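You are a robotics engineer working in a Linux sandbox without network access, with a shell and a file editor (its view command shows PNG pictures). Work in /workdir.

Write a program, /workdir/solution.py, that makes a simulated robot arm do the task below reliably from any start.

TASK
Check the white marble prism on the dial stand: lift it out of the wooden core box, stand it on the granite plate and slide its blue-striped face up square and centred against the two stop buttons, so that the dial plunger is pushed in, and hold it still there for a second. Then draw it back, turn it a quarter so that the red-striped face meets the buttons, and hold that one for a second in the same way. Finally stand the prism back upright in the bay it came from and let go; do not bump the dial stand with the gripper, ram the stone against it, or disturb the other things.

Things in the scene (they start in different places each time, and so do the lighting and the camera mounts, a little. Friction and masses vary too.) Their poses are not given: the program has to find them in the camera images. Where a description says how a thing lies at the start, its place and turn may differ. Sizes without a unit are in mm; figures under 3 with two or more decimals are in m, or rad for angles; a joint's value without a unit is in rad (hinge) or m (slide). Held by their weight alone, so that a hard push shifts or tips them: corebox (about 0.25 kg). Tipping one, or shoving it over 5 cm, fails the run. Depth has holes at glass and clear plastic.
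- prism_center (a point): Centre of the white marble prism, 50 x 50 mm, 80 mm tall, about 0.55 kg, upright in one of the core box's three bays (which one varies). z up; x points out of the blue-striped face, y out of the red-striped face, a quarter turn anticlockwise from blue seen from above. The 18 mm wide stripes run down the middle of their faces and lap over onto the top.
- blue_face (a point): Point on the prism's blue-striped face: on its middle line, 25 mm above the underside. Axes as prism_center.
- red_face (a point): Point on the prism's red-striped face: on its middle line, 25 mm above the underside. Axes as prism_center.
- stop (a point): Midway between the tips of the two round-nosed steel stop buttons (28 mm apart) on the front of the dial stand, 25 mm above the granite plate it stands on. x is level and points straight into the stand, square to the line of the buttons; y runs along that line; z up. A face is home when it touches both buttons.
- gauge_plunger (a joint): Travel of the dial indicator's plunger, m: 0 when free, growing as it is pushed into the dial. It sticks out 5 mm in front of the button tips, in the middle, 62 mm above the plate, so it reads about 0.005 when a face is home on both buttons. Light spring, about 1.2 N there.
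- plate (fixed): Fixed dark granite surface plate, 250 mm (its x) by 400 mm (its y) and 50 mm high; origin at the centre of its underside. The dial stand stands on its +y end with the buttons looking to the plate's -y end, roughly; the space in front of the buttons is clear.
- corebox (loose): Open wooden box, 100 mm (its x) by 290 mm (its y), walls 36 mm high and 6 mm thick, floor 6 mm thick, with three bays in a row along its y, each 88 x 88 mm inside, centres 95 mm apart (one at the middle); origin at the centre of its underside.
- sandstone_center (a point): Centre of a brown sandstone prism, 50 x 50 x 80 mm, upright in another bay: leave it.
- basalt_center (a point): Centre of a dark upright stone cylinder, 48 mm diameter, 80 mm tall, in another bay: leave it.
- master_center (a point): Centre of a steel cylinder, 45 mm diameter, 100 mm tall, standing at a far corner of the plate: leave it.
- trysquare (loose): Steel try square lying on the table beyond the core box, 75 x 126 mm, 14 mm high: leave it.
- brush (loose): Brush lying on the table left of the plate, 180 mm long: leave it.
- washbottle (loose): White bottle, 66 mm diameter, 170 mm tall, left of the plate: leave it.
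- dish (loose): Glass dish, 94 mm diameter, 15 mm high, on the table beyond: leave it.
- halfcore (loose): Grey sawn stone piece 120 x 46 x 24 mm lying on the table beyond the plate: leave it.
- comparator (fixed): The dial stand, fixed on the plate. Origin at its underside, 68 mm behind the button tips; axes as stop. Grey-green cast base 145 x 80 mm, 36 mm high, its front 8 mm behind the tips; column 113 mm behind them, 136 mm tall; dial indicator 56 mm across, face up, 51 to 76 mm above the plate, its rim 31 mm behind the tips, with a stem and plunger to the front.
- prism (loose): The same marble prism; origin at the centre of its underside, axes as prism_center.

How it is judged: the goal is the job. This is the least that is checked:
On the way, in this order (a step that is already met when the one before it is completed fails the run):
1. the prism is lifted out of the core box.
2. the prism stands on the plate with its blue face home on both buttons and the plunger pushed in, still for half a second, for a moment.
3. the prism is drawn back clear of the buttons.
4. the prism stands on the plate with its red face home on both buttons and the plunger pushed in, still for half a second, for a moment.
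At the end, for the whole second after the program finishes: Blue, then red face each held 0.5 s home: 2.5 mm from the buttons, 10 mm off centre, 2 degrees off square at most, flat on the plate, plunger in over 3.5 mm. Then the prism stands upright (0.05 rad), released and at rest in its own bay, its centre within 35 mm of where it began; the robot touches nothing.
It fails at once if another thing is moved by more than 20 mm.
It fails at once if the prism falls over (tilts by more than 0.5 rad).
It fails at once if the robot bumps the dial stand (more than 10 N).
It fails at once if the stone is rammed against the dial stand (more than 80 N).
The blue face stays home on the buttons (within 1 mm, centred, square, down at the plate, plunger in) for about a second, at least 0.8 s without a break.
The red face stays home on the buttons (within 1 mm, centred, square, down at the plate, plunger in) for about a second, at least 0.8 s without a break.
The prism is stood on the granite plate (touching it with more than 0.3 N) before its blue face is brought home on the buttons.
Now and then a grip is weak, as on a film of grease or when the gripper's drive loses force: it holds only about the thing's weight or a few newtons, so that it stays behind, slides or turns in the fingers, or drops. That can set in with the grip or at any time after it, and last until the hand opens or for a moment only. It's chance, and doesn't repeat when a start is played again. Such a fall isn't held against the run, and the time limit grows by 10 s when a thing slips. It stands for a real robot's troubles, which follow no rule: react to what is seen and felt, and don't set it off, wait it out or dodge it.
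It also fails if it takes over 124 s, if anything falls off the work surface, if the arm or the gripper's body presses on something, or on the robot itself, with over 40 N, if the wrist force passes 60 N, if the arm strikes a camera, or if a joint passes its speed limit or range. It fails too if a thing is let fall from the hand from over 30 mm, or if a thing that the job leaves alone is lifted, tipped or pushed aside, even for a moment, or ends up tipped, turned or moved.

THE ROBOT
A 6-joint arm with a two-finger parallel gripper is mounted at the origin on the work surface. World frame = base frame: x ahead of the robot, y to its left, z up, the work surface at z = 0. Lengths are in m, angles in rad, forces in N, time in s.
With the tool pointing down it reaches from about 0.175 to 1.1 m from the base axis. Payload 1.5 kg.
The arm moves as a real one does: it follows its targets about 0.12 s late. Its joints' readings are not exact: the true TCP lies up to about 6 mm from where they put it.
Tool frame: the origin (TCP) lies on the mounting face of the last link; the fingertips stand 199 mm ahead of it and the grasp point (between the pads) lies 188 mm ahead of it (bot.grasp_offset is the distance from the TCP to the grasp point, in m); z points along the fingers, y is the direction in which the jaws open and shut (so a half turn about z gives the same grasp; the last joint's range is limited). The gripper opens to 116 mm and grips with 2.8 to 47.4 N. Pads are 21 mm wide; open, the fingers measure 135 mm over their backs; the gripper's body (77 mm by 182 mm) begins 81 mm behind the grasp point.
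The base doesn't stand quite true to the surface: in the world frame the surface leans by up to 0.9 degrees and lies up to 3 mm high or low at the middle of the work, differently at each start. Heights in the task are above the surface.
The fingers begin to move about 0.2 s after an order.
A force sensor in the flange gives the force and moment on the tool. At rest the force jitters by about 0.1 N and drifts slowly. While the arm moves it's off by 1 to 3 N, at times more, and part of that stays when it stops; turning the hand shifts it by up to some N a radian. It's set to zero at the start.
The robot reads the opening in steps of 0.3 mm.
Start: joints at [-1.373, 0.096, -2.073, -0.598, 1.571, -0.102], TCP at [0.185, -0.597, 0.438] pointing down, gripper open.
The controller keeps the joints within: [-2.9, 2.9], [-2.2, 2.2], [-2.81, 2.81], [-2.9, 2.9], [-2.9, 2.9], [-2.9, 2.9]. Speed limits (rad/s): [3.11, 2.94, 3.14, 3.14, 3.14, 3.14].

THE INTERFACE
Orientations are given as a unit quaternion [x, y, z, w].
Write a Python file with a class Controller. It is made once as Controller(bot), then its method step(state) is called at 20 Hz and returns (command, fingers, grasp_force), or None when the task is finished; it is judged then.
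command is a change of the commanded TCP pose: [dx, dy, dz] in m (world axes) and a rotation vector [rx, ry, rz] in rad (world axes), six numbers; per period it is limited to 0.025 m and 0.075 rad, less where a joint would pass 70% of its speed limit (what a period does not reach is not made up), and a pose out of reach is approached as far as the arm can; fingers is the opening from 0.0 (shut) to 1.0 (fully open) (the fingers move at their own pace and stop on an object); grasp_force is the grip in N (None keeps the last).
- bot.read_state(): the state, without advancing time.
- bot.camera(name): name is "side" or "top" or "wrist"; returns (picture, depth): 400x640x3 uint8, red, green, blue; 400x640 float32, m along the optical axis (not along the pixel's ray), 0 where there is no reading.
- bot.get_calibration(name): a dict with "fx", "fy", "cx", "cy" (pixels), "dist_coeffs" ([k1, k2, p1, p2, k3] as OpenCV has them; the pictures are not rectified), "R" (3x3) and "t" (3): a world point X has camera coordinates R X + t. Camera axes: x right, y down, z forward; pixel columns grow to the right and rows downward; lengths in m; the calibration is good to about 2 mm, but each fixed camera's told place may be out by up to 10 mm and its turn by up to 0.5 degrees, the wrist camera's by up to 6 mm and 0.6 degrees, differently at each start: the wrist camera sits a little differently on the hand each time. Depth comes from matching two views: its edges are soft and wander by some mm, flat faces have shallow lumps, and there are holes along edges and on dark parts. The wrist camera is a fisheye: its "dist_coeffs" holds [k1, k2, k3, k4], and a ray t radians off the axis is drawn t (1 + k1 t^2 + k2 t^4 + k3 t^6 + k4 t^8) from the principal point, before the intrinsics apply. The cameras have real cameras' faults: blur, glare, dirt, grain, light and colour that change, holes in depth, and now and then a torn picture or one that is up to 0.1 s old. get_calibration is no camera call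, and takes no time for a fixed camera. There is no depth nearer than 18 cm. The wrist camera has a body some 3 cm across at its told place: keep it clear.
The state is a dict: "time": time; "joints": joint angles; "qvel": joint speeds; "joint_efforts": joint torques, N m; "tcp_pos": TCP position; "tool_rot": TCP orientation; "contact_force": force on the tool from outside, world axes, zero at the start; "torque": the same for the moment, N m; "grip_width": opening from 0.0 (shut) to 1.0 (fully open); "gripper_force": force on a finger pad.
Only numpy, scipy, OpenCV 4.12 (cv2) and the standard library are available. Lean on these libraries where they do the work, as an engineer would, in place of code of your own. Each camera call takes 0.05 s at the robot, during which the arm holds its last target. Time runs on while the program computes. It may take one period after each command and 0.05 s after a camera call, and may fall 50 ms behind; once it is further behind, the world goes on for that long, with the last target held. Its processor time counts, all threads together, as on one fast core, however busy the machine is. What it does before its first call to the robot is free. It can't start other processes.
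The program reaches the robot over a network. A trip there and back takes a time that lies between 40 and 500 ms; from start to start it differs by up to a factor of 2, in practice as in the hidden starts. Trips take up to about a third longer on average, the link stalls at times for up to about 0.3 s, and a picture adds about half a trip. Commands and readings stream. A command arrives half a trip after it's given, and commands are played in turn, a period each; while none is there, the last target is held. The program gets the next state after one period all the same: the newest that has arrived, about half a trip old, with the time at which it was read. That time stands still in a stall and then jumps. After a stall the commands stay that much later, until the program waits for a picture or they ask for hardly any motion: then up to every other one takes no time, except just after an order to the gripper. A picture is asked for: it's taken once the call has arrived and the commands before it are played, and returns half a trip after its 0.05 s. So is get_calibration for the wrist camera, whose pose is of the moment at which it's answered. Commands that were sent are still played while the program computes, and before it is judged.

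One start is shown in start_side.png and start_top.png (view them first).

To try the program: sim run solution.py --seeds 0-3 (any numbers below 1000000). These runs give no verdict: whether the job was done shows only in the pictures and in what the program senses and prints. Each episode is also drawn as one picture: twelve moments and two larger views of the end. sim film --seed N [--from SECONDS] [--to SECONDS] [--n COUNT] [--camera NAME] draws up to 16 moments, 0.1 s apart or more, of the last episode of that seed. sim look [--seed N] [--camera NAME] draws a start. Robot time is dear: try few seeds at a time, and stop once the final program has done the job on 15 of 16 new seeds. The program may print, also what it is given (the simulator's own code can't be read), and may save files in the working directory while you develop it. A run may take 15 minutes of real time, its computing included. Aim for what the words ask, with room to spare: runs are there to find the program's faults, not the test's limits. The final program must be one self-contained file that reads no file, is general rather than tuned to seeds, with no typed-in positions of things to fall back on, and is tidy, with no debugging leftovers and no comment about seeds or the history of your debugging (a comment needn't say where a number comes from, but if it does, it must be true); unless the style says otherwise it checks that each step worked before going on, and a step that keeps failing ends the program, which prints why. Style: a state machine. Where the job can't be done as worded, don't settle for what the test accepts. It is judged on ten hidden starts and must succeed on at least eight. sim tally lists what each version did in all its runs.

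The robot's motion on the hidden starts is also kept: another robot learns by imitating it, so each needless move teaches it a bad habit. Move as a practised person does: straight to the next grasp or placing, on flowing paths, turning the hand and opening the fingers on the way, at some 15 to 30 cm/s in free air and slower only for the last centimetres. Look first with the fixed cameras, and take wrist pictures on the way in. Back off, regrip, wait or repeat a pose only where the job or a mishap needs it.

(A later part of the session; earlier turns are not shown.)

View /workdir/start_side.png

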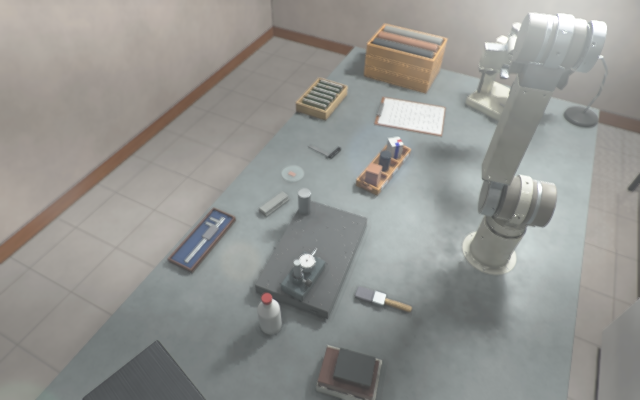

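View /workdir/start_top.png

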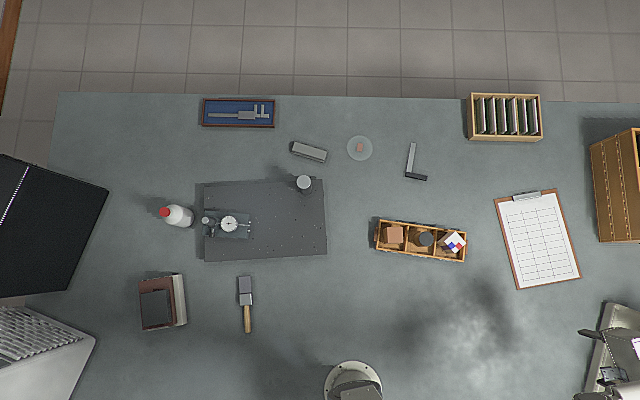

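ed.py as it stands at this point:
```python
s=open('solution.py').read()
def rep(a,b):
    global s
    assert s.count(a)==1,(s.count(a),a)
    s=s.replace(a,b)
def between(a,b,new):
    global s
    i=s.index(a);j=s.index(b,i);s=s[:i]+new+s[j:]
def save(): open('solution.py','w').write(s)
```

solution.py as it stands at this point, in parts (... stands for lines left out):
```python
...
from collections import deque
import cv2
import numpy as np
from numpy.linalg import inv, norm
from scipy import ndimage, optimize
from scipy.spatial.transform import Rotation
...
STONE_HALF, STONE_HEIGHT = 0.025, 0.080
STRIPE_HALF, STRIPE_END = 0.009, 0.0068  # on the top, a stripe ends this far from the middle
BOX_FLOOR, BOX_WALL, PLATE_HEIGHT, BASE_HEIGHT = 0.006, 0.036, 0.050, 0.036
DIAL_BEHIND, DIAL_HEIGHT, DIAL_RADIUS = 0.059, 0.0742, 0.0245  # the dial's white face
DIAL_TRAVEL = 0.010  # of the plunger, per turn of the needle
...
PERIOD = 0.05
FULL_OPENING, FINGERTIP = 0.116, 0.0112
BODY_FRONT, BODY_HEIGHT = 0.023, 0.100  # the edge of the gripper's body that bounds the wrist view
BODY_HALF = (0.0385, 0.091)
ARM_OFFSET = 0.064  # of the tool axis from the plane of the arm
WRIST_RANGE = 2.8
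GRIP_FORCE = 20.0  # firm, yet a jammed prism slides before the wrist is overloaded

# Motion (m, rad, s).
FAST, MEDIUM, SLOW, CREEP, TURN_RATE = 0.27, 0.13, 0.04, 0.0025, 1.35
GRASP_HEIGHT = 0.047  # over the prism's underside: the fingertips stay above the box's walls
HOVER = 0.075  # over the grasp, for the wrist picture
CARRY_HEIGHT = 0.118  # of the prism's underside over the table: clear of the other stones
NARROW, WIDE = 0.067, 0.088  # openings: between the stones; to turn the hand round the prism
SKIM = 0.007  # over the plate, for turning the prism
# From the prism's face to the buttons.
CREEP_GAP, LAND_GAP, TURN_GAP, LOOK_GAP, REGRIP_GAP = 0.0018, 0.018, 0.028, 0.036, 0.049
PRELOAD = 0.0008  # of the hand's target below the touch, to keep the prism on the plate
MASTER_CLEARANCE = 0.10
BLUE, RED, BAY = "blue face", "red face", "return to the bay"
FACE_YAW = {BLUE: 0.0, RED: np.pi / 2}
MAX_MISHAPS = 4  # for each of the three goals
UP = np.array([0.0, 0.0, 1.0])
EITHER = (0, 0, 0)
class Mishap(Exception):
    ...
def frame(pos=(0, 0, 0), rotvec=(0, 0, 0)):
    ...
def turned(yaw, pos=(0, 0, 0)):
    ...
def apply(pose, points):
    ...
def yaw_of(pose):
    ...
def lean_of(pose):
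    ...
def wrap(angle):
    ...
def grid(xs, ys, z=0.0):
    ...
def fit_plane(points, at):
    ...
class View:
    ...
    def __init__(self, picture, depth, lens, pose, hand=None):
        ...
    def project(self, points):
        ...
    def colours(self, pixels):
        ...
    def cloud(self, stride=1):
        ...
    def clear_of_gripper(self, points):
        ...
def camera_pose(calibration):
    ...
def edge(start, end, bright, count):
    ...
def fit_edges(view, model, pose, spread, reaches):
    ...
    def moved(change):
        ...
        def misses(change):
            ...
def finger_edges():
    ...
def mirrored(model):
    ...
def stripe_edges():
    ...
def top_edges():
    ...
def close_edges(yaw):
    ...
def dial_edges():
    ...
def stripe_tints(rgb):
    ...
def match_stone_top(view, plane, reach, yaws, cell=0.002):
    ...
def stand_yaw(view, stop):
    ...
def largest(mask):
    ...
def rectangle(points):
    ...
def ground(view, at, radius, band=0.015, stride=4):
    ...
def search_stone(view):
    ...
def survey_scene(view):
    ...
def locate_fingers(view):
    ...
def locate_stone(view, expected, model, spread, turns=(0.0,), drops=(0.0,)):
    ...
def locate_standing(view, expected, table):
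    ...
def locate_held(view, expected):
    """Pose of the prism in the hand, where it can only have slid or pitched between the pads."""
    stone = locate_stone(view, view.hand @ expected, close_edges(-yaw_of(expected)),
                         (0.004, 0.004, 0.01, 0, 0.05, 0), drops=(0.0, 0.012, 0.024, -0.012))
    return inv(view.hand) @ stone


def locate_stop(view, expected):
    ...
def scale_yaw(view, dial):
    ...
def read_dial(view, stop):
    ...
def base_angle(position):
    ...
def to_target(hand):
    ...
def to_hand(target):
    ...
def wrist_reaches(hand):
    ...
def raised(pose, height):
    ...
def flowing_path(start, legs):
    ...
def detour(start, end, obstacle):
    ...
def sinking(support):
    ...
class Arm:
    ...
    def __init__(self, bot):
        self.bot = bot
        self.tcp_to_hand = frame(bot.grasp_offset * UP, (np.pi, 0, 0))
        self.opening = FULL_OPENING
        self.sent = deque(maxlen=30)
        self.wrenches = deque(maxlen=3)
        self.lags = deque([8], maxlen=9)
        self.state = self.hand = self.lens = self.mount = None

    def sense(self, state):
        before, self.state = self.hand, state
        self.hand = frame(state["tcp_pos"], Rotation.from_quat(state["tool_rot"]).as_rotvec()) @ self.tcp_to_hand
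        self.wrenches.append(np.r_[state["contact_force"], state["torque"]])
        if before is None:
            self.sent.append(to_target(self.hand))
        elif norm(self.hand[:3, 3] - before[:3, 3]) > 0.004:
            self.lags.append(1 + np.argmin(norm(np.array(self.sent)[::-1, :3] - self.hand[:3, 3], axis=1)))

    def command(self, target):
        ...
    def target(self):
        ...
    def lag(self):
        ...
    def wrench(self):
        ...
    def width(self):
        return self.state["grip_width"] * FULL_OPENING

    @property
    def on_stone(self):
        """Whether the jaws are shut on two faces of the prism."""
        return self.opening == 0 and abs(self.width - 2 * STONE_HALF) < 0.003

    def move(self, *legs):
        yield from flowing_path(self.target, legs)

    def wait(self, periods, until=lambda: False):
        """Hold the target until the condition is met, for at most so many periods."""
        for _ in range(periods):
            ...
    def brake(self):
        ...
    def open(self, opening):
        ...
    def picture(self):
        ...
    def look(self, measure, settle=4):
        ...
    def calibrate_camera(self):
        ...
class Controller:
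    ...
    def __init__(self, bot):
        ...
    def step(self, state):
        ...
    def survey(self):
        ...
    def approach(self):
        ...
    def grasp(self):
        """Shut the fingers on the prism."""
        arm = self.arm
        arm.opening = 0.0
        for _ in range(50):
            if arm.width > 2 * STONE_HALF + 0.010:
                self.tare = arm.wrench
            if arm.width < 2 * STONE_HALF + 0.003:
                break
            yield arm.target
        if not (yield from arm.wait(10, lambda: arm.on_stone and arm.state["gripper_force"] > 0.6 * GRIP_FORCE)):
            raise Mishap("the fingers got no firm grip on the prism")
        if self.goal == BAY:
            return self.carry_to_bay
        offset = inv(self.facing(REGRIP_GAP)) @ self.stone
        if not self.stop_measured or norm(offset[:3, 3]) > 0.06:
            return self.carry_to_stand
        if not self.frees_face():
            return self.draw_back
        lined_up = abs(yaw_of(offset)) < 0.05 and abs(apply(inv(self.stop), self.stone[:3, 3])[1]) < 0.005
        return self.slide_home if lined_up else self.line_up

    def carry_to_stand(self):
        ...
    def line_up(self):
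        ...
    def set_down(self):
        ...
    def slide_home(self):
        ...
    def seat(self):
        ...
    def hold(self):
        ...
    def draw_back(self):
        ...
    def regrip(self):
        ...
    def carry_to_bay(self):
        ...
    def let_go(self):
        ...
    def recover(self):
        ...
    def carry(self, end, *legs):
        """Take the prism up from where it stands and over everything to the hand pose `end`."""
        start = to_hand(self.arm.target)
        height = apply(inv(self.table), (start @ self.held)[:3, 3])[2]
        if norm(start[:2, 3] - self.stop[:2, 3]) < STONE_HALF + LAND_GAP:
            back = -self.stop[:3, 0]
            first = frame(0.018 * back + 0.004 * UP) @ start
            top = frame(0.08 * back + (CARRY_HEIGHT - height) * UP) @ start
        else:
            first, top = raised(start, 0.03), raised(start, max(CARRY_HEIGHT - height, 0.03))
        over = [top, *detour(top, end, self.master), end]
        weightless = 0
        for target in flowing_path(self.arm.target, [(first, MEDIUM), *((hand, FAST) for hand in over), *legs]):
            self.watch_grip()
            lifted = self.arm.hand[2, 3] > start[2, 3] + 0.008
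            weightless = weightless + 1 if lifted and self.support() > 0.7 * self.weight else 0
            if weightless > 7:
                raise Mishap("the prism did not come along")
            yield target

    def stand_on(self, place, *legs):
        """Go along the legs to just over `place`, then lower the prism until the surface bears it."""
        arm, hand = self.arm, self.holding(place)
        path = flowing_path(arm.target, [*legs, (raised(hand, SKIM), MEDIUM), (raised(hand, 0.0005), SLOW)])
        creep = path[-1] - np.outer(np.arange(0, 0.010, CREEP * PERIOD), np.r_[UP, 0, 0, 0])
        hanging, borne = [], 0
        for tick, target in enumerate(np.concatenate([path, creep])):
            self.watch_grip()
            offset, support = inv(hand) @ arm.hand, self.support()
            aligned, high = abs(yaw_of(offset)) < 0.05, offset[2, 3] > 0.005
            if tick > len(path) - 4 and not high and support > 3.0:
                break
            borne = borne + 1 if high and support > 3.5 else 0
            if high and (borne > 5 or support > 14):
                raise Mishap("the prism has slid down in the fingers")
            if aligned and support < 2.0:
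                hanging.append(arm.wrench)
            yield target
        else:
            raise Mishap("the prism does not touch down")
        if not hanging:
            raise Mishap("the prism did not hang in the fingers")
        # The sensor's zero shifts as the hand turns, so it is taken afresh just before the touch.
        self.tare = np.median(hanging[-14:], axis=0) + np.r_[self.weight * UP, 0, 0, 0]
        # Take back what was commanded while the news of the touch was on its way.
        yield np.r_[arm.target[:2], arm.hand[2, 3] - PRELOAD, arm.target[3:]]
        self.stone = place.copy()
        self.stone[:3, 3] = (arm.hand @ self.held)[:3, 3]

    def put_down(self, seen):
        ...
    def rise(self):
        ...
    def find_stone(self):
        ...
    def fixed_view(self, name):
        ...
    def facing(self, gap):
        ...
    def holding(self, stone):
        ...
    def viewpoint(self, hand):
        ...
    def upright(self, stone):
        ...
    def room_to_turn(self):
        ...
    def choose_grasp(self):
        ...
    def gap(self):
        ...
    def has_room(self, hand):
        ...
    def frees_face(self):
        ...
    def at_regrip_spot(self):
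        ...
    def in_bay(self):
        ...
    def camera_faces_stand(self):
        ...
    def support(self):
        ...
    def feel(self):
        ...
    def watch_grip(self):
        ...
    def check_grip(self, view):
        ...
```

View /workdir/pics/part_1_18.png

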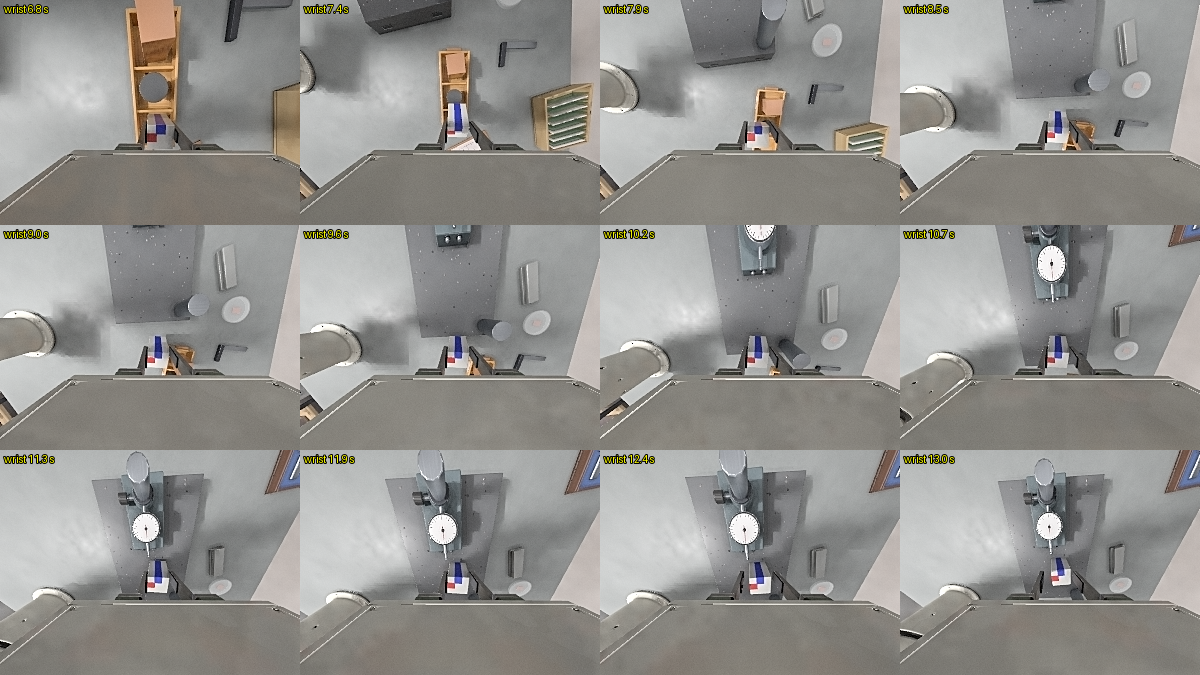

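```bash
cd /workdir; python3 - <<'E'
from ed import *
rep("CARRY_HEIGHT = 0.118  # of the prism's underside over the table: clear of the other stones","CARRY_HEIGHT = 0.132  # of the prism's underside: clear of the other stones even if it slides down")
rep('''        over = [top, *detour(top, end, self.master), end]
''','''        # Stay high over the box, and come down only on the last part of the way.
        level = raised(end, top[2, 3] - end[2, 3])
        via = detour(top, level, self.master) or [to_hand(0.35 * to_target(top) + 0.65 * to_target(level))]
        over = [top, *via, end]
''')
rep("drops=(0.0, 0.012, 0.024, -0.012)","drops=(0.0, 0.013, 0.028, -0.012)")
rep('''        self.lags = deque''','''        self.pad_forces = deque(maxlen=5)
        self.lags = deque''')
rep('''        if before is None:''','''        self.pad_forces.append(state["gripper_force"])
        if before is None:''')
rep('''    def move(self''','''    @property
    def grips_firmly(self):
        return self.on_stone and max(self.pad_forces) > 0.6 * GRIP_FORCE

    def move(self''')
rep('arm.on_stone and arm.state["gripper_force"] > 0.6 * GRIP_FORCE','arm.grips_firmly')
rep('''        self.watch_grip()
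        force, moment''','''        if not self.arm.grips_firmly:
            raise Mishap("the grip has gone weak")
        force, moment''')
rep('"the prism did not come along"','"the prism\'s weight is not felt"')
save()
E
sed -n '1,/^# -* the arm/p' solution.py; awk 'length>120' solution.py; sim run solution.py --seeds 200-205 | sed 's/peaks (.*limit)//'
```

```text
"""Check the marble prism's blue and red faces on the dial stand, then put it back in its bay.

The top camera gives the layout; wrist pictures on the way in give the exact poses; the plate, the
buttons and the floor of the bay are found by touch. The jaws always hold the two faces beside the
one being checked, so that no finger comes near the plunger. That takes one regrip on the plate.

Frames, all with z up: "stone" is under the middle of the prism, x out of its blue face; "stop" is
on the plate under the button tips, x into the stand; "hand" is at the grasp point, x towards the
wrist camera, y along the jaws.
"""
from collections import deque

import cv2
import numpy as np
from numpy.linalg import inv, norm
from scipy import ndimage, optimize
from scipy.spatial.transform import Rotation

# Things (m).
STONE_HALF, STONE_HEIGHT = 0.025, 0.080
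STRIPE_HALF, STRIPE_END = 0.009, 0.0068  # on the top, a stripe ends this far from the middle
BOX_FLOOR, BOX_WALL, PLATE_HEIGHT, BASE_HEIGHT = 0.006, 0.036, 0.050, 0.036
DIAL_BEHIND, DIAL_HEIGHT, DIAL_RADIUS = 0.059, 0.0742, 0.0245  # the dial's white face
DIAL_TRAVEL = 0.010  # of the plunger, per turn of the needle

# Robot (m, rad, s, N).
PERIOD = 0.05
FULL_OPENING, FINGERTIP = 0.116, 0.0112
BODY_FRONT, BODY_HEIGHT = 0.023, 0.100  # the edge of the gripper's body that bounds the wrist view
BODY_HALF = (0.0385, 0.091)
ARM_OFFSET = 0.064  # of the tool axis from the plane of the arm
WRIST_RANGE = 2.8
GRIP_FORCE = 20.0  # firm, yet a jammed prism slides before the wrist is overloaded

# Motion (m, rad, s).
FAST, MEDIUM, SLOW, CREEP, TURN_RATE = 0.27, 0.13, 0.04, 0.0025, 1.35
GRASP_HEIGHT = 0.047  # over the prism's underside: the fingertips stay above the box's walls
HOVER = 0.075  # over the grasp, for the wrist picture
CARRY_HEIGHT = 0.132  # of the prism's underside: clear of the other stones even if it slides down
NARROW, WIDE = 0.067, 0.088  # openings: between the stones; to turn the hand round the prism
SKIM = 0.007  # over the plate, for turning the prism
# From the prism's face to the buttons.
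CREEP_GAP, LAND_GAP, TURN_GAP, LOOK_GAP, REGRIP_GAP = 0.0018, 0.018, 0.028, 0.036, 0.049
PRELOAD = 0.0008  # of the hand's target below the touch, to keep the prism on the plate
MASTER_CLEARANCE = 0.10

BLUE, RED, BAY = "blue face", "red face", "return to the bay"
FACE_YAW = {BLUE: 0.0, RED: np.pi / 2}
MAX_MISHAPS = 4  # for each of the three goals
UP = np.array([0.0, 0.0, 1.0])
EITHER = (0, 0, 0)


class Mishap(Exception):
    """A step did not work out."""


# ---------------------------------------------------------------- geometry

def frame(pos=(0, 0, 0), rotvec=(0, 0, 0)):
    """A rigid transform as a 4x4 matrix."""
    pose = np.eye(4)
    pose[:3, :3] = cv2.Rodrigues(np.asarray(rotvec, float))[0]
    pose[:3, 3] = pos
    return pose


def turned(yaw, pos=(0, 0, 0)):
    return frame(pos, yaw * UP)


def apply(pose, points):
    return np.asarray(points) @ pose[:3, :3].T + pose[:3, 3]


def yaw_of(pose):
    return np.arctan2(pose[1, 0], pose[0, 0])


def lean_of(pose):
    """Angle between a frame's z axis and the vertical line."""
    return np.arccos(min(1.0, abs(pose[2, 2])))


def wrap(angle):
    return (angle + np.pi) % (2 * np.pi) - np.pi


def grid(xs, ys, z=0.0):
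    """A level sheet of points; rows run along x, columns along y."""
    x, y = np.meshgrid(xs, ys, indexing="ij")
    return np.dstack([x, y, np.full_like(x, z)])


def fit_plane(points, at):
    """Frame on the nearly level plane through most of the points, its origin over `at`."""
    design = np.c_[points[:, :2] - at[:2], np.ones(len(points))]
    fit = np.array([0.0, 0.0, np.median(points[:, 2])])
    for band in (0.015, 0.008, 0.004, 0.003):
        near = abs(design @ fit - points[:, 2]) < band
        fit = np.linalg.lstsq(design[near], points[near, 2], rcond=None)[0]
    return frame([at[0], at[1], fit[2]], [fit[1], -fit[0], 0])


# ---------------------------------------------------------------- vision

class View:
    """One picture with its depth, lens and camera pose; for the wrist camera also the hand's pose."""

    def __init__(self, picture, depth, lens, pose, hand=None):
        self.rgb = picture.astype(np.float32)
        self.depth, self.pose, self.hand, self.fisheye = depth, pose, hand, hand is not None
        self.matrix = np.array([[lens["fx"], 0, lens["cx"]], [0, lens["fy"], lens["cy"]], [0, 0, 1]])
        self.dist = np.asarray(lens["dist_coeffs"], float)

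    def project(self, points):
        local = apply(inv(self.pose), points.reshape(-1, 3))
        if self.fisheye:
            pixels = cv2.fisheye.distortPoints((local[:, :2] / local[:, 2:])[:, None], self.matrix, self.dist)
        else:
            pixels = cv2.projectPoints(local, np.zeros(3), np.zeros(3), self.matrix, self.dist)[0]
        return pixels.reshape(points.shape[:-1] + (2,))

    def colours(self, pixels):
        return cv2.remap(self.rgb, pixels.astype(np.float32), None, cv2.INTER_LINEAR,
                         borderMode=cv2.BORDER_REPLICATE)

    def cloud(self, stride=1):
        """World points of the pixels, NaN where there is no depth."""
        rows, cols = np.mgrid[:self.depth.shape[0]:stride, :self.depth.shape[1]:stride]
        pixels = np.dstack([cols, rows]).reshape(-1, 1, 2).astype(np.float32)
        undistort = cv2.fisheye.undistortPoints if self.fisheye else cv2.undistortPoints
        rays = undistort(pixels, self.matrix, self.dist).reshape(rows.shape + (2,))
        depth = np.where(self.depth > 0, self.depth, np.nan)[::stride, ::stride, None]
        return apply(self.pose, np.dstack([rays * depth, depth]))

    def clear_of_gripper(self, points):
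        """Which of the points the gripper's body does not hide from the wrist camera."""
        eye, local = apply(inv(self.hand), self.pose[:3, 3]), apply(inv(self.hand), points)
        share = (eye[2] - BODY_HEIGHT) / (eye[2] - local[:, 2])
        return eye[0] + share * (local[:, 0] - eye[0]) > BODY_FRONT


def camera_pose(calibration):
    pose = np.eye(4)
    pose[:3, :3], pose[:3, 3] = calibration["R"], calibration["t"]
    return inv(pose)


def edge(start, end, bright, count):
    """Samples of a straight edge as rows of (point, direction, side on which it is brighter or EITHER)."""
    start, end = np.array(start), np.array(end)
    along = (end - start) / norm(end - start)
    return [(start + share * (end - start), along, bright) for share in np.linspace(0.15, 0.85, count)]


def fit_edges(view, model, pose, spread, reaches):
    """Move `pose` until the model's edges lie on the picture's.

    `spread` is how far the pose may be off, in its own axes (3 shifts, 3 turns); `reaches` are
    the search widths of the rounds, in pixels. Returns the pose and the share of edges that fit.
    """
    points, along, bright = np.array(model).transpose(1, 0, 2)
    spread, change = np.array(spread), np.zeros(6)

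    def moved(change):
        return pose @ frame(*np.split(change * spread, 2))

    for reach in reaches:
        here, ahead, beside = view.project(
            apply(moved(change), [points, points + 1e-3 * along, points + 1e-3 * bright]))
        normal = (ahead - here)[:, ::-1] * [1, -1]
        normal *= (np.where(np.sum(normal * (beside - here), 1) < 0, -1, 1) / norm(normal, axis=1))[:, None]
        offsets = np.arange(-reach - 2, reach + 2.01, 0.1)
        profile = view.colours(here[:, None] + offsets[:, None] * normal[:, None])
        slope = 10 * ndimage.gaussian_filter1d(profile, 7, axis=1, order=1)
        slope = np.where(bright.any(1)[:, None], slope[..., 1], abs(slope).mean(2)) * (abs(offsets) <= reach)
        found = here + offsets[slope.argmax(1), None] * normal
        strength = slope.max(1)
        weight = np.clip(3 * strength / max(np.percentile(strength, 70), 4.0), 0, 1)

        def misses(change):
            return np.sum((view.project(apply(moved(change), points)) - found) * normal, 1)

        trust = weight
        for _ in range(4):
            change = optimize.leastsq(lambda c: np.r_[trust * misses(c) / 0.5, c], change,
                                      epsfcn=1e-6, ftol=1e-3, xtol=1e-3, diag=np.ones(6))[0]
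            trust = weight / (1 + (misses(change) / (0.3 * reach)) ** 2)
    return moved(change), np.mean((abs(misses(change)) < 1.0) & (weight > 0.2))


def finger_edges():
    """Outlines of the black pads and of the open fingers' backs as the wrist camera sees them, in the hand frame."""
    pads, backs, tip = [], [], -FINGERTIP
    for side in (-1, 1):
        pad, inward = side * FULL_OPENING / 2, (0, -side, 0)
        pads += edge((-0.010, pad, tip), (0.010, pad, tip), inward, 10)
        pads += edge((-0.010, pad, tip), (-0.010, pad, 0.030), inward, 10)
        backs += edge((0.0105, side * 0.0615, tip), (0.0105, side * 0.0666, tip), EITHER, 6)
        backs += edge((0.0105, side * 0.0666, tip), (0.0105, side * 0.0685, 0.060), EITHER, 16)
    return pads, backs


def mirrored(model):
    """Edges on the blue side of the prism together with their twins on the red side."""
    return np.concatenate([model, np.array(model)[..., [1, 0, 2]]])


def stripe_edges():
    """Outline of the stripes' ends on the prism's top, from the middle of the top."""
    h, s, end = STONE_HALF, STRIPE_HALF, STRIPE_END
    return mirrored(edge((end, -s, 0), (end, end, 0), (-1, 0, 0), 7) + edge((s, s, 0), (h, s, 0), (0, 1, 0), 7)
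                    + edge((end, -s, 0), (h, -s, 0), (0, -1, 0), 7))


def top_edges():
    """The stripes' ends and the outline of the prism's top."""
    h, s = STONE_HALF - 0.0003, STRIPE_HALF
    outline = (edge((-h, -h, 0), (-h, h, 0), (1, 0, 0), 14) + edge((h, -h, 0), (h, -s, 0), (-1, 0, 0), 5)
               + edge((h, s, 0), (h, h, 0), (-1, 0, 0), 5))
    return np.concatenate([stripe_edges(), mirrored(outline)])


def close_edges(yaw):
    """The stripes' ends and the silhouette of the prism between the fingers, seen from its side at `yaw`."""
    h, foot = STONE_HALF - 0.0002, -STONE_HEIGHT
    outline = edge((h, -h, foot), (h, h, foot), EITHER, 20)
    for y in (-h, h):
        outline += edge((h, y, 0), (-0.015, y, 0), (0, -np.sign(y), 0), 10) + edge((h, y, 0), (h, y, foot), EITHER, 8)
    return np.concatenate([stripe_edges(), apply(turned(yaw), outline)])


def dial_edges():
    """Rim of the dial's white face, from its middle."""
    angles = np.linspace(0, 2 * np.pi, 77, endpoint=False)
    radial = np.c_[np.cos(angles), np.sin(angles), np.zeros_like(angles)]
    return np.stack([DIAL_RADIUS * radial, np.cross(UP, radial), -radial], axis=1)


def stripe_tints(rgb):
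    """How blue and how red (not orange, as the wood is) each pixel is, from 0 to 1."""
    red, green, blue = rgb.transpose(2, 0, 1)
    tints = (blue - np.maximum(red, green), red - green - 2 * np.maximum(green - blue, 0.5 * (blue - green)))
    return [np.clip(2.5 * tint / (rgb.max(2) + 8) - 0.2, 0, 1) for tint in tints]


def match_stone_top(view, plane, reach, yaws, cell=0.002):
    """Best match of the prism's striped top in the xy plane of `plane`: (score, pose of the top)."""
    ticks = np.arange(-round((reach + 0.036) / cell), round((reach + 0.036) / cell) + 1) * cell
    sheet = view.colours(view.project(apply(plane, grid(ticks, ticks))))
    white = sheet.min(2) - np.percentile(sheet.min(2), 3)
    marks = np.dstack([*stripe_tints(sheet), 0.5 * np.clip(white / (np.percentile(white, 97) + 1), 0, 1)])
    size = round(0.036 / cell)
    inner = np.arange(-size, size + 1) * cell
    best = (-1.0, plane)
    for yaw in yaws:
        x, y, _ = apply(turned(-yaw), grid(inner, inner)).transpose(2, 0, 1)
        top = np.maximum(abs(x), abs(y)) < STONE_HALF
        blue, red = (top & (a > STRIPE_END) & (abs(b) < STRIPE_HALF) for a, b in ((x, y), (y, x)))
        template = np.dstack([blue, red, 0.5 * (top & ~blue & ~red)]).astype(np.float32)
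        scores = cv2.matchTemplate(marks.astype(np.float32), template, cv2.TM_CCOEFF_NORMED)
        _, score, _, (col, row) = cv2.minMaxLoc(scores)
        if score > best[0]:
            best = (score, plane @ turned(yaw, (ticks[row + size], ticks[col + size], 0)))
    return best


def stand_yaw(view, stop):
    """Turn about `stop`'s dial that lines the frame up with the straight edges of the stand."""
    cell = 0.0007
    sheet = grid(np.arange(-0.002, 0.115, cell), np.arange(-0.05, 0.05, cell), BASE_HEIGHT)
    shade = np.log(view.colours(view.project(apply(stop, sheet))).mean(2) + 8)
    slopes = [ndimage.gaussian_filter(shade, 1.2, order=order) for order in ((1, 0), (0, 1))]
    limit = np.percentile(np.hypot(*slopes), 70)
    slopes = [np.tanh(slope / limit).astype(np.float32) for slope in slopes]
    size = shade.shape[::-1]
    turns, scores = np.arange(-9, 9.01, 0.15), []
    for turn in turns:
        warp = cv2.getRotationMatrix2D((size[0] / 2, size[1] / 2), -turn, 1)
        warp[:, 2] += 0.25
        scores.append(sum(np.sum(cv2.warpAffine(slope, warp, size).sum(axis) ** 4)
                          for slope, axis in zip(slopes, (1, 0))))
    return np.radians(turns[np.argmax(ndimage.gaussian_filter1d(scores, 2))])


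def largest(mask):
    labels, count = ndimage.label(mask)
    if count == 0:
        raise Mishap("something that should be in the picture is not")
    return labels == np.argmax(np.bincount(labels.ravel())[1:]) + 1


def rectangle(points):
    """Centre, long-side direction and sorted side lengths of the smallest rectangle round the points."""
    centre, sides, angle = cv2.minAreaRect(points[:, :2].astype(np.float32))
    return np.array(centre), np.radians(angle + 90 * (sides[1] > sides[0])), np.sort(sides)


def ground(view, at, radius, band=0.015, stride=4):
    """Frame on the level surface that the view shows round the point `at`."""
    points = view.cloud(stride).reshape(-1, 3)
    points = points[(abs(points[:, 2] - at[2]) < band) & (norm(points - at, axis=1) < radius)]
    if len(points) < 100:
        raise Mishap("too little depth on the surface")
    return fit_plane(points, at)


def search_stone(view):
    """Rough pose of the prism standing anywhere in the view: on the table, in the box or on the plate."""
    blues, reds = (cv2.GaussianBlur(tint ** 2, (0, 0), 10 if view.fisheye else 4)
                   for tint in stripe_tints(cv2.GaussianBlur(view.rgb, (0, 0), 0.7)))
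    pairs, cloud = blues * reds, view.cloud()
    for _ in range(3):
        _, strength, _, (col, row) = cv2.minMaxLoc(pairs)
        cv2.circle(pairs, (col, row), 30, 0, -1)
        near = cloud[max(row - 6, 0):row + 7, max(col - 6, 0):col + 7].reshape(-1, 3)
        near = near[near[:, 2] > STONE_HEIGHT - 0.025]
        if strength < 1e-6 or len(near) < 5:
            continue
        centre = np.r_[np.median(near[:, :2], axis=0), np.percentile(near[:, 2], 70)]
        score, top = match_stone_top(view, frame(centre), 0.03, np.radians(np.arange(0, 360, 6)))
        if score > 0.58:
            return top @ frame(-STONE_HEIGHT * UP)
    raise Mishap("the prism is not seen standing anywhere (has it fallen over?)")


def survey_scene(view):
    """From the top view: the prism, the stop frame, the master cylinder's place and the box's direction."""
    stone = search_stone(view)
    table = ground(view, stone[:3, 3] * [1, 1, 0], 0.7, 0.035)
    cloud = view.cloud()
    height = apply(inv(table), cloud)[..., 2]

    plate = largest(ndimage.binary_opening(
        ndimage.binary_closing(abs(height - PLATE_HEIGHT) < 0.008), iterations=2))
    outline = cv2.convexHull(cv2.findNonZero(plate.astype(np.uint8)))
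    on_plate = cv2.fillConvexPoly(np.zeros(plate.shape, np.uint8), outline, 1) > 0
    raised = height > PLATE_HEIGHT + 0.022
    stand = largest(ndimage.binary_closing(on_plate & raised)) & raised
    centre, yaw, sides = rectangle(cloud[stand])
    if np.any(abs(sides - [0.086, 0.150]) > 0.025):
        raise Mishap("the dial stand is not seen")
    if (centre - np.nanmean(cloud[plate], axis=0)[:2]) @ [np.cos(yaw), np.sin(yaw)] < 0:
        yaw += np.pi
    front = (cloud[..., :2] - centre) @ [np.cos(yaw), np.sin(yaw)] < 0.012
    face = cloud[stand & front & (height > PLATE_HEIGHT + 0.060)]
    if len(face) > 150:
        dial = face.mean(axis=0)
    else:  # glare has wiped out the dial's depth: go by the base
        dial = apply(turned(yaw, (*centre, PLATE_HEIGHT)), (-0.02, 0, DIAL_HEIGHT))
    dial = apply(inv(table), dial)
    stop = table @ turned(yaw, (dial[0], dial[1], PLATE_HEIGHT)) @ frame((-DIAL_BEHIND, 0, 0))

    tall = ndimage.binary_dilation(on_plate, iterations=12) & (abs(height - PLATE_HEIGHT - 0.09) < 0.025)
    tall &= front & (norm(cloud[..., :2] - centre, axis=2) > 0.15)
    master = np.median(cloud[tall], axis=0) if tall.sum() > 10 else None

    # The box runs along the row of the three stones' tops.
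    tops = cloud[~on_plate & (abs(height - BOX_FLOOR - STONE_HEIGHT) < 0.012)][:, :2] - stone[:2, 3]
    tops = tops[norm(tops, axis=1) < 0.23]
    angles = np.radians(np.arange(0, 180, 3))
    on_line = abs(tops @ [-np.sin(angles), np.cos(angles)]) < 0.04
    row = tops[on_line[:, on_line.sum(0).argmax()]]
    if np.sum(norm(row, axis=1) > 0.06) < 30:
        raise Mishap("the stones in the core box are not seen")
    box_yaw = np.arctan2(*cv2.fitLine(row.astype(np.float32), cv2.DIST_L2, 0, 0.01, 0.01)[1::-1, 0])
    return table @ turned(yaw_of(stone), BOX_FLOOR * UP), stop, master, box_yaw


def locate_fingers(view):
    """The hand's pose as a wrist view shows it."""
    pads, backs = finger_edges()
    hand, share = fit_edges(view, pads, view.hand, [0.005] * 3 + [0] * 3, (14, 6, 3))
    if share < 0.6:
        raise Mishap("the wrist camera does not show the fingers")
    return fit_edges(view, pads + backs, hand, [0.002] * 3 + [0.005] * 3, (2, 2))[0]


def locate_stone(view, expected, model, spread, turns=(0.0,), drops=(0.0,)):
    """Exact pose of the prism near an expected one, from a wrist view."""
    top = expected @ frame(STONE_HEIGHT * UP)
    score, top = max((match_stone_top(view, top @ frame(-drop * UP), 0.024, turns) for drop in drops),
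                     key=lambda found: found[0])
    if score > 0.4:
        model = model[view.clear_of_gripper(apply(top, model[:, 0]))]
        if len(model) > 30:
            top, share = fit_edges(view, model, top, spread, (8, 4, 2))
            if share > 0.55:
                return top @ frame(-STONE_HEIGHT * UP)
    raise Mishap("the prism is not seen where it should be")


def locate_standing(view, expected, table):
    """Exact pose of the prism standing below the hand."""
    below = apply(inv(table), expected[:3, 3])
    level = ground(view, apply(table, below * [1, 1, 0]), 0.35, 0.025)
    try:
        top = ground(view, apply(expected, STONE_HEIGHT * UP), 0.035, 0.025, stride=2)
    except Mishap:  # no depth on the top: go by its height over the table
        top = level @ frame((below[2] + STONE_HEIGHT) * UP)
    if lean_of(inv(level) @ top) > 0.25:
        raise Mishap("the prism does not stand upright")
    level[:3, 3] = top[:3, 3]
    return locate_stone(view, level @ turned(yaw_of(expected), -STONE_HEIGHT * UP), top_edges(),
                        (0.004, 0.004, 0.001, 0, 0, 0.1), turns=np.radians(np.arange(-24, 25, 6)))


def locate_held(view, expected):
    """Pose of the prism in the hand, where it can only have slid or pitched between the pads."""
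    stone = locate_stone(view, view.hand @ expected, close_edges(-yaw_of(expected)),
                         (0.004, 0.004, 0.01, 0, 0.05, 0), drops=(0.0, 0.013, 0.028, -0.012))
    return inv(view.hand) @ stone


def locate_stop(view, expected):
    """Exact stop frame (on the plate, under the button tips) near an expected one, from a wrist view."""
    plate = ground(view, apply(expected, (DIAL_BEHIND, 0, 0)), 0.3)
    dial = plate @ turned(yaw_of(expected), DIAL_HEIGHT * UP)

    # The white face inside its dark bezel.
    ticks, inner = np.arange(-48, 49) * 0.001, np.arange(-28, 29) * 0.001
    radius = np.hypot(inner[:, None], inner)
    rings = (abs(radius - 0.018) < 0.006, abs(radius - 0.026) < 0.0013)
    template = (rings[0] / rings[0].sum() - rings[1] / rings[1].sum()).astype(np.float32)
    sheet = view.colours(view.project(apply(dial, grid(ticks, ticks))))[..., 1]
    col, row = cv2.minMaxLoc(cv2.matchTemplate(sheet, template, cv2.TM_CCORR))[3]
    dial = dial @ frame((ticks[row + 28], ticks[col + 28], 0))
    dial, share = fit_edges(view, dial_edges(), dial, (0.003, 0.003, 0, 0, 0, 0), (3, 2))
    if share < 0.45:
        raise Mishap("the dial is not seen where it should be")

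    to_stop = frame((-DIAL_BEHIND, 0, -DIAL_HEIGHT))
    dial = dial @ turned(stand_yaw(view, dial @ to_stop))
    return dial @ turned(scale_yaw(view, dial)) @ to_stop


def scale_yaw(view, dial):
    """Small turn that lines the frame up with the dial's 30 scale marks; 0 if they are not clear."""
    angles = np.linspace(0, 2 * np.pi, 720, endpoint=False)
    ring = np.linspace(0.0205, 0.023, 6)[:, None, None] * np.c_[np.cos(angles), np.sin(angles), 0 * angles]
    shade = view.colours(view.project(apply(dial, ring))).mean((0, 2))
    marks = ndimage.uniform_filter1d(shade, 24, mode="wrap") - shade
    wave = np.mean(marks * np.exp(30j * angles))
    turn = np.angle(wave) / 30
    return turn if abs(wave) > 0.35 * marks.std() and abs(turn) < 0.06 else 0.0


def read_dial(view, stop):
    """The plunger's travel from the red needle, or None if that is not clear."""
    angles = np.radians(np.arange(360))
    ring = np.linspace(0.007, 0.017, 8)[:, None, None] * np.c_[-np.cos(angles), np.sin(angles), 0 * angles]
    dial, share = fit_edges(view, dial_edges(), stop @ frame((DIAL_BEHIND, 0, DIAL_HEIGHT)),
                            (0.003, 0.003, 0.003, 0, 0, 0), (8, 4, 2))
    red, green, _ = view.colours(view.project(apply(dial, ring))).mean(0).T
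    redness = (red - green) / (red + 8)
    if share < 0.6 or redness.max() - np.median(redness) < 0.25:
        return None
    return angles[redness.argmax()] / (2 * np.pi) * DIAL_TRAVEL


# ---------------------------------------------------------------- paths

def base_angle(position):
    """The first joint's angle with the hand pointing down over a position."""
    return np.arctan2(position[1], position[0]) - np.arcsin(ARM_OFFSET / norm(position[:2]))


def to_target(hand):
    """A hand pose as (x, y, z, two small tilts, yaw), the yaw unwound as the last joint takes it."""
    base = base_angle(hand[:3, 3])
    return np.r_[hand[:3, 3], -hand[1, 2], hand[0, 2], base + wrap(yaw_of(hand) - base)]


def to_hand(target):
    return frame(target[:3], (target[3], target[4], 0)) @ turned(target[5])


def wrist_reaches(hand):
    return abs(wrap(yaw_of(hand) - base_angle(hand[:3, 3]))) < WRIST_RANGE


def raised(pose, height):
    return frame(height * UP) @ pose


def flowing_path(start, legs):
    """Targets, one per period, along legs of (hand pose, speed), with rounded corners and soft ends."""
    knots, times = [start], [0.0]
    for hand, speed in legs:
        knots.append(to_target(hand))
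        change = knots[-1] - knots[-2]
        times.append(times[-1] + max(norm(change[:3]) / speed, norm(change[3:]) / TURN_RATE, 1e-3))
    window = np.hanning(11 if max(speed for _, speed in legs) > MEDIUM else 8)[1:-1]
    ticks = np.arange(2 - len(window), np.ceil(times[-1] / PERIOD) + len(window)) * PERIOD
    return np.column_stack([np.convolve(np.interp(ticks, times, column), window / window.sum(), "valid")
                            for column in np.transpose(knots)])


def detour(start, end, obstacle):
    """A hand pose (in a list) that takes the line from start to end round the obstacle, if one is needed."""
    if obstacle is None:
        return []
    first, change = to_target(start), to_target(end) - to_target(start)
    share = (obstacle[:2] - first[:2]) @ change[:2] / (change[:2] @ change[:2] + 1e-9)
    via = first + share * change
    if not 0 < share < 1 or norm(via[:2] - obstacle[:2]) > MASTER_CLEARANCE:
        return []
    away = via[:2] - obstacle[:2]
    via[:2] = obstacle[:2] + 1.1 * MASTER_CLEARANCE * away / norm(away)
    return [to_hand(via)]


def sinking(support):
    """How far to lower the hand in one period so that the plate bears about the prism's weight."""
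    return PERIOD * np.interp(support, (0.5, 3.0, 7.0, 25.0), (0.0009, 0.0003, 0.0, -0.0015))


# ---------------------------------------------------------------- the arm
seed 200: ran (35.53 s, 0.22 s of it while the program computed)
  : {'wrist_N': 14.97, 'joint_speed': 0.44}
  printed:
    The blue face was held home.
    The red face was held home.
    Done: the prism is back, 1.0 mm from where it began.
seed 201: ran (34.85 s, 0.27 s of it while the program computed)
  : {'wrist_N': 13.65, 'joint_speed': 0.43}
  printed:
    The blue face was held home; the dial read 5.1 mm.
    The red face was held home; the dial read 5.1 mm.
    Done: the prism is back, 1.3 mm from where it began.
seed 202: ran (33.77 s, 0.25 s of it while the program computed)
  : {'wrist_N': 10.97, 'joint_speed': 0.43}
  printed:
    The blue face was held home; the dial read 5.1 mm.
    The red face was held home; the dial read 5.1 mm.
    Done: the prism is back, 1.5 mm from where it began.
seed 203: ran (29.63 s, 0.23 s of it while the program computed)
  : {'wrist_N': 22.8, 'joint_speed': 0.43}
  printed:
    The blue face was held home; the dial read 5.2 mm.
    The red face was held home; the dial read 5.2 mm.
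    Done: the prism is back, 3.3 mm from where it began.
seed 204: ran (33.81 s, 0.25 s of it while the program computed)
  : {'wrist_N': 16.82, 'joint_speed': 0.43}
  printed:
    The blue face was held home; the dial read 5.0 mm.
    The red face was held home; the dial read 5.1 mm.
    Done: the prism is back, 1.7 mm from where it began.
seed 205: ran (34.48 s, 0.23 s of it while the program computed)
  : {'wrist_N': 14.68, 'joint_speed': 0.44}
  printed:
    The blue face was held home.
    The red face was held home.
    Done: the prism is back, 0.7 mm from where it began.
seed 200 drawn, picture: /workdir/pics/film_77_200.png
seed 201 drawn, picture: /workdir/pics/film_77_201.png
seed 202 drawn, picture: /workdir/pics/film_77_202.png
seed 203 drawn, picture: /workdir/pics/film_77_203.png
seed 204 drawn, picture: /workdir/pics/film_77_204.png
seed 205 drawn, picture: /workdir/pics/film_77_205.png
6 run
```

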